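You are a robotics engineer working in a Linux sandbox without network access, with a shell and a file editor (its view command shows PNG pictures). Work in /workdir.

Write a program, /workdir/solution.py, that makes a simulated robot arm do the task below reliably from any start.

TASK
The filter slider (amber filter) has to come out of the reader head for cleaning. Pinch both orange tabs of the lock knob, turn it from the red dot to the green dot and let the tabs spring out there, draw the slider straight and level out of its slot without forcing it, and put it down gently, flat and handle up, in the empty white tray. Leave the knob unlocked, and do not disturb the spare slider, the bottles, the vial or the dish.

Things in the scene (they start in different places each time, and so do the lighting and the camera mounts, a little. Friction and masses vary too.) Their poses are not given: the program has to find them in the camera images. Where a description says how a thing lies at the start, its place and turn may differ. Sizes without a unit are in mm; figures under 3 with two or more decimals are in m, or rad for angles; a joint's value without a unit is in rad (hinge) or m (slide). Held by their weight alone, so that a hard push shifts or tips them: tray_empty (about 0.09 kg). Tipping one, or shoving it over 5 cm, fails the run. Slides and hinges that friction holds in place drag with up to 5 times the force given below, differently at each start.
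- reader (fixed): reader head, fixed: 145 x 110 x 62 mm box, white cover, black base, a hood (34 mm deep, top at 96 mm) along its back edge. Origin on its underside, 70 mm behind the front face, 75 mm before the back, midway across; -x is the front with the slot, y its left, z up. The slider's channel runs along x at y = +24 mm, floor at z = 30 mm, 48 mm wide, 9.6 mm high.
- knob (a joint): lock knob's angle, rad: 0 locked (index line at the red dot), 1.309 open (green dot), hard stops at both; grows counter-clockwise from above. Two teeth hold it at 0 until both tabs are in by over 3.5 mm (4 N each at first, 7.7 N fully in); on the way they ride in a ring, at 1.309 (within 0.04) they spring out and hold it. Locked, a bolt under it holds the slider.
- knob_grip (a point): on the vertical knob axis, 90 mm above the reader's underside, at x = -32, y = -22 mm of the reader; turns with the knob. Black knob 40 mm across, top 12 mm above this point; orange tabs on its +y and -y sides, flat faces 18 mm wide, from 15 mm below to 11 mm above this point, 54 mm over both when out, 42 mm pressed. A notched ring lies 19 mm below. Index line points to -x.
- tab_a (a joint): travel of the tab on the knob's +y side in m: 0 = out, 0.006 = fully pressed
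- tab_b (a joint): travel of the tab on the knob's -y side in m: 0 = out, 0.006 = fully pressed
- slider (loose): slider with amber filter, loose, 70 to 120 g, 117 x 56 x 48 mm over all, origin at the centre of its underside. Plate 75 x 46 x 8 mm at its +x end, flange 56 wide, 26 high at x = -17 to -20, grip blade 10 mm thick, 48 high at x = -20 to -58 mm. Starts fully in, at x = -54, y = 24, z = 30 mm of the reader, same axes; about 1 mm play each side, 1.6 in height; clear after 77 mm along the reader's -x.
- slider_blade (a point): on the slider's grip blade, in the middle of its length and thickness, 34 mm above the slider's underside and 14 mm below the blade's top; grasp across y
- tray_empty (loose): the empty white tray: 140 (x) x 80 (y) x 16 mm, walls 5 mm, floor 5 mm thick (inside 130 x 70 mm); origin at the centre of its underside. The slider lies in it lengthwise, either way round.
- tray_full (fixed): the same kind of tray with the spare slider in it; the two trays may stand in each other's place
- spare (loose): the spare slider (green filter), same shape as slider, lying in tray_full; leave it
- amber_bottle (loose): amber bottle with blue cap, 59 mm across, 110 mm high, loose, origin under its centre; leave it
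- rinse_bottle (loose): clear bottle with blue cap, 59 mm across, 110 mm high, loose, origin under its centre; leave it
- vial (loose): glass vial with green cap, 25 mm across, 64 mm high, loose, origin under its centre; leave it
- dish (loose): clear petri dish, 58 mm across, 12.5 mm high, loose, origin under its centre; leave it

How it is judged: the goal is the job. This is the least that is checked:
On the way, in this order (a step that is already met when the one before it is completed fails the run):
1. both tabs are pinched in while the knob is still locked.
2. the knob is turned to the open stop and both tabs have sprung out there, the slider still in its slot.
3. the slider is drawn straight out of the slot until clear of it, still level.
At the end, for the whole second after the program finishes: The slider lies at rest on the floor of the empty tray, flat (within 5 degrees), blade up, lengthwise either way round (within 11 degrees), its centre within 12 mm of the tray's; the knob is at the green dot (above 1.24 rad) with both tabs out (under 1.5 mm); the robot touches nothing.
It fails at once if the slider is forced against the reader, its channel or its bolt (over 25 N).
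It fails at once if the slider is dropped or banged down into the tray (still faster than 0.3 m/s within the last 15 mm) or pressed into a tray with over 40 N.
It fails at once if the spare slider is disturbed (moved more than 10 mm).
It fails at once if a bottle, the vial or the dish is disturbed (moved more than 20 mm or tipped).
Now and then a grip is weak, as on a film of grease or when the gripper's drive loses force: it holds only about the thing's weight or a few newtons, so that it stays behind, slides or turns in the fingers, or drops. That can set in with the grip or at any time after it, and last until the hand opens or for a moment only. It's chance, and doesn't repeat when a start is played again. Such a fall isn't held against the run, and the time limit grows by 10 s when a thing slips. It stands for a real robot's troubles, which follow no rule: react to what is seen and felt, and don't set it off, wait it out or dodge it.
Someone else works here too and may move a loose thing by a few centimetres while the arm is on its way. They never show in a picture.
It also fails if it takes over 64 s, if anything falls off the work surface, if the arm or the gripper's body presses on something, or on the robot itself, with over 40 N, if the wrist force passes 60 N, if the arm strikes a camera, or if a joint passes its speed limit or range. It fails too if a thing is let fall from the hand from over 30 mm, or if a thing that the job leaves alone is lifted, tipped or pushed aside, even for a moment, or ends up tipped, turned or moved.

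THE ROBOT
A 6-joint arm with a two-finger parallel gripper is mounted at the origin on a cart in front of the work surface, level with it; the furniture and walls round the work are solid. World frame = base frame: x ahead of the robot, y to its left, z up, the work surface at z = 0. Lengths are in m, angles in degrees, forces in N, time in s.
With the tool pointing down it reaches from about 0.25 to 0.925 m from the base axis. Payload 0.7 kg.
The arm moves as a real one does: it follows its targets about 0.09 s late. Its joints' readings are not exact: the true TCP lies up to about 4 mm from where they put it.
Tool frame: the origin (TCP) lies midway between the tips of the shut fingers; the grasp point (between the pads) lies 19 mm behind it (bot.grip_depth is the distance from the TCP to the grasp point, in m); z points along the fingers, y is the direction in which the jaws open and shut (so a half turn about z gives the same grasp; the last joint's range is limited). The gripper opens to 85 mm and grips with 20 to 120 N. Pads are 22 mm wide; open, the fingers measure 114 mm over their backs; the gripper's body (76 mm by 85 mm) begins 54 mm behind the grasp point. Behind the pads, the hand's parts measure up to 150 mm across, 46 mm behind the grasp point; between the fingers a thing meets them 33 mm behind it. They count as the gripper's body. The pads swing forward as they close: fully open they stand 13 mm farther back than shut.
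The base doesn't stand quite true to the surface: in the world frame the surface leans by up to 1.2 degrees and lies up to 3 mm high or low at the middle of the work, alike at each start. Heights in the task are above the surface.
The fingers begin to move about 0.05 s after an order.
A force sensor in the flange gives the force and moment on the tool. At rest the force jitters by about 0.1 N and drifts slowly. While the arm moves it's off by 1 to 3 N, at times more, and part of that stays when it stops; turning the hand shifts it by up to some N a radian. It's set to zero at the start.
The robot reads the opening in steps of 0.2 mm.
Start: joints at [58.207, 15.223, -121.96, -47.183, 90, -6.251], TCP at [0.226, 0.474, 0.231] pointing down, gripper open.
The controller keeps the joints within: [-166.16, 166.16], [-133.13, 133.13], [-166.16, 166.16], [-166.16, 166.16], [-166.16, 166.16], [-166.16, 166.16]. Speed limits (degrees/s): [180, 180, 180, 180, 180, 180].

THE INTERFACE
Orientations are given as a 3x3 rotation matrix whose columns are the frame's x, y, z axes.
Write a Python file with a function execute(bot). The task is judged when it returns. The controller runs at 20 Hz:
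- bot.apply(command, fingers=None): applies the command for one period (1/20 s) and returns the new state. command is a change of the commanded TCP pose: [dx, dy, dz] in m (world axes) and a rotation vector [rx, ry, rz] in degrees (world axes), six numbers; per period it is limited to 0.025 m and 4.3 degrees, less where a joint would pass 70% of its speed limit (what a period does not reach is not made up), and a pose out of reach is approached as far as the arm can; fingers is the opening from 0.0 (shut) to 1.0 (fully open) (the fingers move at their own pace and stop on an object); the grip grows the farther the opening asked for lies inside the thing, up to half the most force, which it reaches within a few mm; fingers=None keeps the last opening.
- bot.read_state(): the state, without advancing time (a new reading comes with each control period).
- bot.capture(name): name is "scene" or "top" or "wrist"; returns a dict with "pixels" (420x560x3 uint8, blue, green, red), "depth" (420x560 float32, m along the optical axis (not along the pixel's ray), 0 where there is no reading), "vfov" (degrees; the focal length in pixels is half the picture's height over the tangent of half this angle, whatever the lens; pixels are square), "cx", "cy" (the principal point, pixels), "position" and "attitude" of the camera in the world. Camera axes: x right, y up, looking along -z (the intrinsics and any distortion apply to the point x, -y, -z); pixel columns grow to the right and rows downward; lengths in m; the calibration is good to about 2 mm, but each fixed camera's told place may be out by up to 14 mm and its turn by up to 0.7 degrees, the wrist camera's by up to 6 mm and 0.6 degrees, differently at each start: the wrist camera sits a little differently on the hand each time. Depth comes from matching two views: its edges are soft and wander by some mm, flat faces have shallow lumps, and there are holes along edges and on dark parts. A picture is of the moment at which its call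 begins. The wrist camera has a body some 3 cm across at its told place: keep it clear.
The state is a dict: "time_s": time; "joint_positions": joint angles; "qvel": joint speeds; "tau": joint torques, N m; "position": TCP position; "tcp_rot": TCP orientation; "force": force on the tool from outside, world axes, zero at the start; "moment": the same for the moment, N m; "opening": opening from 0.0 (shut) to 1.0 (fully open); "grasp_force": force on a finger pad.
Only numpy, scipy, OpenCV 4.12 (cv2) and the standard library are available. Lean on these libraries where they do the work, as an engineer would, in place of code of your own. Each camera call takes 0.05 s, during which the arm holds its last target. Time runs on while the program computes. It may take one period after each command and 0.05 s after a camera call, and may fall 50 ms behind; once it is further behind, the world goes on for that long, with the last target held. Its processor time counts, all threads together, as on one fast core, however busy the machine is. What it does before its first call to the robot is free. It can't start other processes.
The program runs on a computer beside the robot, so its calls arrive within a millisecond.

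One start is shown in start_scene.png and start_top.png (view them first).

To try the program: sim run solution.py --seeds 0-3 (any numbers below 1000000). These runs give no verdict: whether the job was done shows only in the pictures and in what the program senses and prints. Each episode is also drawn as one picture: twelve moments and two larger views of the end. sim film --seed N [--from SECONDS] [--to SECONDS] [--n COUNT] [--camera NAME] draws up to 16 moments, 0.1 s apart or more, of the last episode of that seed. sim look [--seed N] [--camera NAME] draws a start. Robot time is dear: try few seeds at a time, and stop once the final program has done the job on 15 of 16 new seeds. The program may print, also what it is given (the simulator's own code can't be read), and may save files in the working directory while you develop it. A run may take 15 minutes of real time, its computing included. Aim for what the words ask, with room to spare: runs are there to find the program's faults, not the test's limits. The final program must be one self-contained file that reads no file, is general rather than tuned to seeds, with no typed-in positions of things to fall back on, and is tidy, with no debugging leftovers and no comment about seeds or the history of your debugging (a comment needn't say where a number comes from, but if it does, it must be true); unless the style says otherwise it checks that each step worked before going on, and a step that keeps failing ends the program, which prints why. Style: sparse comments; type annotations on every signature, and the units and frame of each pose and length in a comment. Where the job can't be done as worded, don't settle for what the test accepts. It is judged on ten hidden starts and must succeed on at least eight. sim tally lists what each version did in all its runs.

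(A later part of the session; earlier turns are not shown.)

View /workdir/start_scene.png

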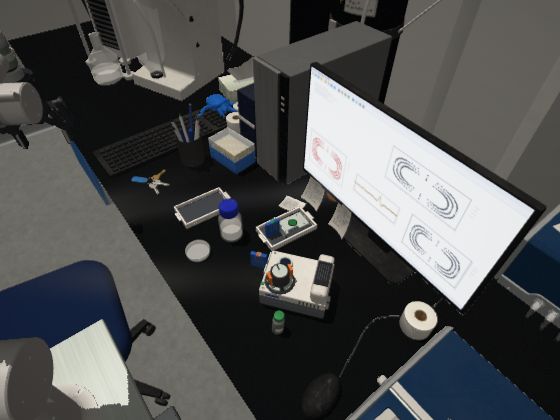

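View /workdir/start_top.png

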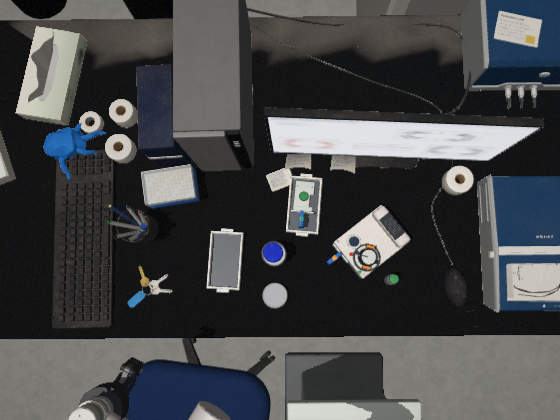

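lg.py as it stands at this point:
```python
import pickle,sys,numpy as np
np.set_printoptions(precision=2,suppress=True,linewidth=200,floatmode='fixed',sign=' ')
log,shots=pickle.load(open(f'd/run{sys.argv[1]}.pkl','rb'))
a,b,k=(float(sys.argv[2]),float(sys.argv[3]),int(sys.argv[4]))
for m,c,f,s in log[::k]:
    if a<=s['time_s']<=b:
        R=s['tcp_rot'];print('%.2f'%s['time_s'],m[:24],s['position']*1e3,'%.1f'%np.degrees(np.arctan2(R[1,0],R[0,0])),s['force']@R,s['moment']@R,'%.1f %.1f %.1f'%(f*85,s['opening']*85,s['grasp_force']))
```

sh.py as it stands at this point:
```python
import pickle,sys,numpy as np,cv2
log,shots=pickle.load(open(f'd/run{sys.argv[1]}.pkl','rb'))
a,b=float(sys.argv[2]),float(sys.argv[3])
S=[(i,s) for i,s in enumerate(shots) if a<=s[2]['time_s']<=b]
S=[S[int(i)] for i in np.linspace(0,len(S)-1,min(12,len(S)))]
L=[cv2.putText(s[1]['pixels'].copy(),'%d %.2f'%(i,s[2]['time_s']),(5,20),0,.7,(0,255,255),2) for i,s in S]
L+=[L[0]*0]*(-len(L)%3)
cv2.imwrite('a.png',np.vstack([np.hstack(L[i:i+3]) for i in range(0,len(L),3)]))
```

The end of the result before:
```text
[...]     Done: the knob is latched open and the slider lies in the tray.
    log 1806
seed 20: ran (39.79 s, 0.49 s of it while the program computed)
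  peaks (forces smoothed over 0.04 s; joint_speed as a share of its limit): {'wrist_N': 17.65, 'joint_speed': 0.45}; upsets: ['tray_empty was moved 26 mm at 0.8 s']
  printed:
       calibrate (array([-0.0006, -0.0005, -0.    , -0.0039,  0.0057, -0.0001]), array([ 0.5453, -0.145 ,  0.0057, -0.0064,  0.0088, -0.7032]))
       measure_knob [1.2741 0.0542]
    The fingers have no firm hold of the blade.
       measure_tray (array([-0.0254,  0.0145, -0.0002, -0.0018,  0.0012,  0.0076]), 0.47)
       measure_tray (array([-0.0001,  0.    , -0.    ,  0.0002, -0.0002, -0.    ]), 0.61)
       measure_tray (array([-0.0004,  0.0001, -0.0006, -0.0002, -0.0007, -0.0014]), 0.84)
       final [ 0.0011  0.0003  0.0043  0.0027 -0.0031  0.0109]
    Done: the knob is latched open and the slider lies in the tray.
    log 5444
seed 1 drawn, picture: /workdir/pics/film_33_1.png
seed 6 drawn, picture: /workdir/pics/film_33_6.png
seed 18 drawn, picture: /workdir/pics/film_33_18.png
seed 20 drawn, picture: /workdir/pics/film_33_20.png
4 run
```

```bash
cd /workdir; python3 lg.py 5444 15 20 2; python3 lg.py 1806 17 22 2; python3 sh.py 1806 14 32
```

View /workdir/a.png

View /workdir/pics/film_33_6.png

```text
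15.01 move<look_from<look_at_r [475.42 -89.23 147.03] -38.2 [ 8.80  0.29  1.09] [ 0.02  0.03 -0.20] 68.0 67.9 0.0
15.11 hold<look_from<look_at_r [472.77 -85.30 147.92] -39.9 [ 8.36  0.22 -0.07] [ 0.02  0.07 -0.17] 68.0 67.9 0.0
15.21 hold<look_from<look_at_r [471.84 -84.88 147.49] -40.2 [ 9.22 -0.53 -0.68] [-0.00  0.09 -0.18] 68.0 67.9 0.0
15.36 move<transfer [470.61 -84.34 146.77] -40.3 [ 8.37 -0.23 -0.79] [-0.01  0.07 -0.18] 68.0 67.9 0.0
15.46 move<transfer [470.94 -83.12 146.71] -40.4 [ 7.90  0.72 -1.69] [-0.07  0.06 -0.17] 68.0 67.9 0.0
15.56 move<transfer [477.57 -78.71 144.59] -40.4 [ 6.77 -1.10  0.46] [-0.02  0.08 -0.16] 68.0 67.9 0.0
15.66 move<transfer [488.40 -73.44 140.51] -40.3 [10.01 -1.16  0.68] [ 0.03  0.11 -0.17] 68.0 67.9 0.0
15.76 move<grasp<transfer [494.88 -69.85 137.06] -40.2 [ 8.55  0.21 -1.04] [ 0.03  0.10 -0.19] 26.0 67.9 0.0
15.86 move<grasp<transfer [496.79 -69.48 134.16] -40.2 [ 7.28 -0.22 -1.28] [-0.05  0.06 -0.16] 26.0 55.0 0.0
15.96 move<grasp<transfer [499.99 -70.30 126.00] -40.2 [ 9.16 -1.31 -1.33] [-0.00  0.11 -0.19] 26.0 39.9 0.0
16.06 move<grasp<transfer [499.26 -70.12 111.57] -40.2 [ 5.98  0.19  0.41] [-0.01  0.08 -0.16] 26.0 26.5 0.0
16.16 hold<grasp<transfer [498.01 -69.80 101.39] -40.2 [ 8.61 -1.22  1.67] [ 0.01  0.10 -0.17] 26.0 26.1 0.0
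16.26 tare<grasp<transfer [497.21 -69.59  99.53] -40.2 [ 8.83 -0.46 -0.73] [ 0.00  0.08 -0.18] 26.0 26.1 0.0
16.36 tare<grasp<transfer [496.75 -69.47  99.35] -40.2 [ 8.80 -0.07 -0.63] [ 0.01  0.10 -0.18] 26.0 26.1 0.0
16.46 move<grasp<transfer [496.32 -69.36  99.19] -40.2 [ 8.66  0.11 -0.30] [-0.00  0.08 -0.18] 26.0 26.1 0.0
16.56 move<grasp<transfer [496.64 -69.44  99.10] -40.2 [ 8.97 -0.18 -1.69] [-0.01  0.09 -0.18] 26.0 26.1 0.0
16.66 move<grasp<transfer [496.55 -69.42  95.56] -40.2 [ 8.05 -1.56 -1.23] [-0.00  0.08 -0.16] 26.0 26.1 0.0
16.76 move<grasp<transfer [496.11 -69.31  89.40] -40.2 [ 7.88 -0.55 -0.80] [ 0.00  0.09 -0.17] 26.0 26.1 0.0
16.86 move<grasp<transfer [495.73 -69.21  82.31] -40.2 [ 8.68  0.89 -0.34] [-0.02  0.09 -0.17] 26.0 26.1 0.0
16.96 move<grasp<transfer [495.45 -69.14  75.37] -40.2 [ 9.77 -0.18 -0.56] [-0.00  0.09 -0.16] 26.0 26.1 0.0
17.06 move<grasp<transfer [495.26 -69.09  69.43] -40.2 [ 8.56 -0.13 -1.25] [-0.00  0.10 -0.17] 26.0 26.1 0.0
17.16 move<grasp<transfer [495.14 -69.06  65.23] -40.2 [ 8.21 -0.61 -0.95] [-0.02  0.09 -0.17] 26.0 26.1 0.0
17.26 hold<settle<grasp [495.11 -69.05  63.26] -40.2 [ 8.45 -0.39 -0.39] [-0.01  0.08 -0.17] 18.0 26.1 0.0
17.36 hold<settle<grasp [495.23 -69.32  63.20] -40.3 [ 8.58  0.16 -0.80] [-0.01  0.09 -0.18] 18.0 18.1 0.0
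17.46 hold<settle<grasp [495.19 -69.66  63.21] -40.3 [ 8.33 -0.30 -0.45] [-0.00  0.08 -0.16] 18.0 18.1 0.0
17.56 hold<settle<grasp [495.14 -69.99  63.21] -40.3 [ 7.56 -0.66 -0.98] [-0.01  0.09 -0.15] 18.0 18.1 0.0
17.66 tare<grasp<transfer [495.21 -70.35  63.30] -40.3 [ 8.02 -0.82 -0.77] [ 0.01  0.09 -0.16] 18.0 18.1 0.0
17.76 tare<grasp<transfer [495.20 -70.40  63.30] -40.3 [ 8.49 -0.78 -0.76] [-0.00  0.08 -0.17] 18.0 18.1 0.0
17.86 grasp<transfer [495.21 -70.40  63.30] -40.3 [ 8.23 -0.76 -0.65] [ 0.00  0.09 -0.16] 15.4 16.0 0.0
17.96 grasp<transfer [495.21 -70.40  63.30] -40.3 [ 8.08 -0.65 -0.68] [ 0.00  0.09 -0.16] 14.2 14.8 0.0
18.06 grasp<transfer [495.21 -70.40  63.30] -40.3 [ 8.11 -0.62 -0.69] [ 0.00  0.08 -0.15] 13.0 13.6 0.0
18.16 grasp<transfer [495.21 -70.40  63.30] -40.3 [ 8.26 -0.66 -0.35] [ 0.00  0.09 -0.17] 11.8 12.4 0.0
18.26 grasp<transfer [495.21 -70.40  63.30] -40.3 [ 7.95 -0.62 -0.15] [ 0.01  0.09 -0.16] 10.6 11.3 0.0
18.36 grasp<transfer [495.22 -70.34  63.30] -40.3 [ 8.23 -1.07 -0.43] [ 0.02  0.09 -0.16] 9.4 10.1 0.1
18.46 grasp<transfer [495.29 -70.36  63.36] -40.3 [ 8.31 -0.26 -1.76] [-0.04  0.07 -0.16] 8.2 9.4 25.5
18.56 grasp<transfer [495.37 -70.38  63.43] -40.3 [ 7.49  0.04 -4.02] [-0.08 -0.02 -0.17] 7.0 8.7 52.0
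18.66 grasp<transfer [495.38 -70.38  63.44] -40.3 [ 7.77 -0.10 -4.82] [-0.08 -0.04 -0.17] 5.8 8.5 59.2
18.76 grasp<transfer [495.38 -70.38  63.44] -40.3 [ 7.40 -0.03 -4.91] [-0.08 -0.05 -0.16] 4.6 8.5 59.2
18.86 grasp<transfer [495.31 -70.36  63.37] -40.3 [ 8.36 -0.72  0.22] [ 0.01  0.07 -0.17] 4.0 9.4 28.5
18.96 grasp<transfer [495.15 -70.32  63.32] -40.3 [ 8.57 -0.83 -0.23] [ 0.01  0.10 -0.18] 4.0 9.9 6.8
19.06 grasp<transfer [495.15 -70.32  63.32] -40.3 [ 8.62 -0.99 -0.08] [ 0.02  0.11 -0.16] 4.0 9.9 6.4
19.16 release<transfer [495.00 -70.27  63.19] -40.3 [ 8.95 -1.34 -1.02] [ 0.06  0.10 -0.17] 6.0 9.9 6.4
19.26 release<transfer [494.98 -70.27  63.20] -40.3 [ 7.19 -1.08 -6.23] [-0.03 -0.09 -0.15] 10.0 8.9 43.4
19.36 release<transfer [494.75 -70.22  63.00] -40.3 [ 7.92 -1.24 -0.35] [-0.01  0.09 -0.17] 14.0 12.0 0.0
19.46 release<transfer [494.73 -70.22  62.99] -40.3 [ 8.73 -1.34 -0.21] [ 0.01  0.10 -0.17] 18.0 16.0 0.0
19.56 release<transfer [494.74 -70.21  62.99] -40.3 [ 8.42 -1.15 -0.30] [ 0.01  0.08 -0.16] 22.0 20.0 0.0
19.66 hold<release<transfer [494.74 -70.21  62.99] -40.3 [ 8.34 -1.11  0.07] [ 0.01  0.09 -0.16] 22.0 22.1 0.0
19.76 move<rise<look_from [494.84 -70.24  63.34] -40.3 [ 8.77 -1.39  0.42] [ 0.03  0.11 -0.17] 22.0 22.1 0.0
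19.86 move<rise<look_from [493.80 -69.98  65.70] -40.3 [ 8.76 -0.98  0.37] [ 0.01  0.10 -0.17] 22.0 22.1 0.0
19.96 move<rise<look_from [491.46 -69.37  76.42] -40.3 [ 9.55 -1.41  2.42] [ 0.03  0.08 -0.16] 22.0 22.1 0.0
17.02 hold<settle<grasp [ 541.74  116.56   64.62] -54.2 [ 2.70 -3.66 -0.51] [ 0.03 -0.00  0.16] 18.0 18.1 0.0
17.12 hold<settle<grasp [ 541.75  116.56   64.62] -54.2 [ 3.02 -3.82 -0.27] [ 0.02 -0.01  0.17] 18.0 18.1 0.0
17.23 tare<grasp<transfer [ 541.88  116.57   64.72] -54.2 [ 2.94 -4.20 -0.60] [ 0.03 -0.02  0.17] 18.0 18.1 0.0
17.32 tare<grasp<transfer [ 541.88  116.58   64.72] -54.2 [ 2.66 -3.91 -0.44] [ 0.03 -0.00  0.17] 18.0 18.1 0.0
17.43 grasp<transfer [ 541.88  116.58   64.72] -54.2 [ 2.87 -4.11 -0.66] [ 0.03 -0.00  0.16] 15.4 16.0 0.0
17.52 grasp<transfer [ 541.88  116.57   64.72] -54.2 [ 2.91 -4.04 -0.65] [ 0.03 -0.01  0.17] 14.2 14.8 0.0
17.62 grasp<transfer [ 541.53  116.54   64.55] -54.2 [ 2.81 -3.96 -0.32] [ 0.01 -0.02  0.16] 13.0 13.6 0.0
17.73 grasp<transfer [ 541.47  116.53   64.52] -54.2 [ 3.36 -3.90 -0.57] [ 0.03  0.00  0.17] 11.8 12.4 0.0
17.82 grasp<transfer [ 541.47  116.53   64.52] -54.2 [ 3.34 -3.72 -0.52] [ 0.03 -0.01  0.16] 10.6 11.3 0.0
17.93 grasp<transfer [ 541.47  116.53   64.52] -54.2 [ 3.00 -3.85 -0.62] [ 0.05 -0.01  0.17] 9.4 10.1 0.2
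18.02 grasp<transfer [ 541.55  116.54   64.59] -54.2 [ 3.37 -3.61 -1.09] [-0.02 -0.01  0.18] 8.2 9.4 24.2
18.12 grasp<transfer [ 541.63  116.55   64.66] -54.2 [ 3.24 -3.41 -2.86] [-0.05 -0.03  0.18] 7.0 8.7 49.2
18.23 grasp<transfer [ 541.66  116.55   64.68] -54.2 [ 2.80 -3.18 -3.06] [-0.06 -0.03  0.18] 5.8 8.5 58.8
18.32 grasp<transfer [ 541.66  116.55   64.68] -54.2 [ 2.84 -3.41 -2.67] [-0.06 -0.03  0.17] 4.6 8.5 58.8
18.43 grasp<transfer [ 541.66  116.55   64.68] -54.2 [ 3.02 -3.27 -3.06] [-0.06 -0.02  0.17] 4.0 8.5 58.8
18.52 grasp<transfer [ 541.66  116.55   64.68] -54.2 [ 2.96 -3.31 -3.27] [-0.04 -0.03  0.17] 4.0 8.5 58.8
18.62 grasp<transfer [ 541.66  116.55   64.68] -54.2 [ 3.17 -3.23 -2.98] [-0.06 -0.03  0.17] 4.0 8.5 58.8
18.77 draw<transfer [ 541.66  116.55   64.68] -54.2 [ 2.74 -3.01 -3.21] [-0.07 -0.04  0.18] 4.0 8.5 58.8
18.88 draw<transfer [ 541.27  116.74   64.57] -54.3 [ 4.50 -3.70 -6.11] [ 0.07  0.39  0.16] 4.0 8.5 59.3
18.98 draw<transfer [ 539.71  118.74   64.56] -54.3 [ 3.95 -4.66 -6.30] [ 0.04  0.39  0.17] 4.0 8.5 59.3
19.07 draw<transfer [ 537.62  121.34   64.56] -54.3 [ 4.31 -4.13 -5.53] [ 0.04  0.36  0.15] 4.0 8.5 59.2
19.23 hold<draw<transfer [ 535.74  123.75   64.56] -54.3 [ 3.98 -3.73 -4.61] [ 0.03  0.35  0.16] 4.0 8.5 59.2
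19.32 hold<draw<transfer [ 535.73  123.78   64.56] -54.3 [ 4.00 -3.58 -5.37] [ 0.04  0.32  0.15] 4.0 8.5 59.2
19.43 release<transfer [ 535.74  123.78   64.56] -54.3 [ 3.86 -3.53 -5.50] [ 0.04  0.33  0.16] 6.0 8.5 59.2
19.52 release<transfer [ 535.73  123.78   64.56] -54.3 [ 3.81 -3.45 -5.33] [ 0.04  0.33  0.16] 10.0 8.5 59.2
19.62 release<transfer [ 534.96  123.84   64.16] -54.3 [ 3.69 -2.90 -0.31] [-0.00  0.01  0.16] 14.0 12.0 0.0
19.73 release<transfer [ 534.54  124.38   64.02] -54.3 [ 3.11 -3.81 -0.10] [ 0.00  0.01  0.16] 18.0 16.0 0.0
19.82 release<transfer [ 534.52  124.88   64.28] -54.3 [ 2.25 -3.56 -0.20] [ 0.01  0.01  0.14] 22.0 20.0 0.0
19.93 hold<release<transfer [ 534.61  125.21   64.77] -54.2 [ 3.15 -3.82 -0.20] [ 0.03 -0.00  0.17] 22.0 22.1 0.0
20.02 move<rise<look_from [ 534.68  125.39   65.08] -54.2 [ 2.65 -4.04  0.24] [ 0.01  0.00  0.18] 22.0 22.1 0.0
20.12 move<rise<look_from [ 534.39  125.40   67.88] -54.2 [ 3.28 -4.19  0.83] [ 0.02  0.03  0.16] 22.0 22.1 0.0
20.23 move<rise<look_from [ 531.97  125.09   78.38] -54.2 [ 3.15 -3.79  1.35] [ 0.01  0.02  0.17] 22.0 22.1 0.0
20.32 move<rise<look_from [ 530.95  124.96   96.85] -54.2 [ 3.55 -4.39  0.78] [ 0.00  0.01  0.15] 22.0 22.1 0.0
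20.43 move<rise<look_from [ 531.82  125.07  117.53] -54.2 [ 1.90 -3.65 -0.08] [-0.01  0.02  0.16] 22.0 22.1 0.0
20.52 move<rise<look_from [ 532.53  125.17  132.78] -54.2 [ 1.56 -4.31 -0.48] [ 0.02 -0.00  0.14] 22.0 22.1 0.0
20.62 move<look_from<find_slid [ 532.92  125.80  138.29] -54.3 [ 2.77 -3.92  0.57] [-0.00  0.06  0.16] 22.0 22.1 0.0
20.73 move<look_from<find_slid [ 531.03  131.11  139.89] -54.3 [ 3.83 -4.48  0.67] [-0.01  0.06  0.16] 22.0 22.1 0.0
20.82 move<look_from<find_slid [ 525.85  141.74  144.08] -54.3 [ 4.07 -5.10  0.98] [ 0.02  0.02  0.19] 22.0 22.1 0.0
20.93 move<look_from<find_slid [ 518.75  151.49  147.45] -54.1 [ 0.82 -3.48 -1.24] [-0.00 -0.06  0.17] 22.0 22.1 0.0
21.02 hold<look_from<find_slid [ 516.04  155.15  148.88] -54.1 [ 2.45 -3.49  0.70] [ 0.00 -0.01  0.16] 22.0 22.1 0.0
21.12 hold<look_from<find_slid [ 515.69  155.15  148.71] -54.1 [ 3.30 -3.95  0.43] [ 0.01  0.00  0.18] 22.0 22.1 0.0
21.27 move<transfer [ 515.51  155.19  148.60] -54.1 [ 3.40 -3.96  0.29] [ 0.01  0.01  0.18] 22.0 22.1 0.0
21.38 move<transfer [ 515.86  154.04  148.49] -54.0 [ 3.08 -3.11 -0.93] [ 0.04 -0.06  0.18] 22.0 22.1 0.0
21.48 move<transfer [ 519.60  145.32  144.84] -54.0 [ 2.19 -2.74 -0.03] [-0.01 -0.04  0.12] 22.0 22.1 0.0
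21.57 move<transfer [ 528.99  133.44  140.80] -54.1 [ 4.08 -3.44 -0.72] [ 0.02  0.05  0.15] 22.0 22.1 0.0
21.68 move<grasp<transfer [ 535.01  125.38  137.69] -54.3 [ 3.02 -3.64 -0.29] [ 0.01  0.07  0.15] 26.0 22.1 0.0
21.77 move<grasp<transfer [ 537.48  124.08  135.37] -54.3 [ 3.37 -3.80  0.31] [ 0.02 -0.02  0.16] 26.0 26.1 0.0
21.88 move<grasp<transfer [ 540.76  124.48  127.33] -54.3 [ 3.07 -3.73 -1.61] [ 0.05  0.01  0.13] 26.0 26.1 0.0
21.98 move<grasp<transfer [ 540.12  124.40  112.92] -54.3 [ 2.22 -4.20  1.22] [ 0.01  0.02  0.14] 26.0 26.1 0.0
```

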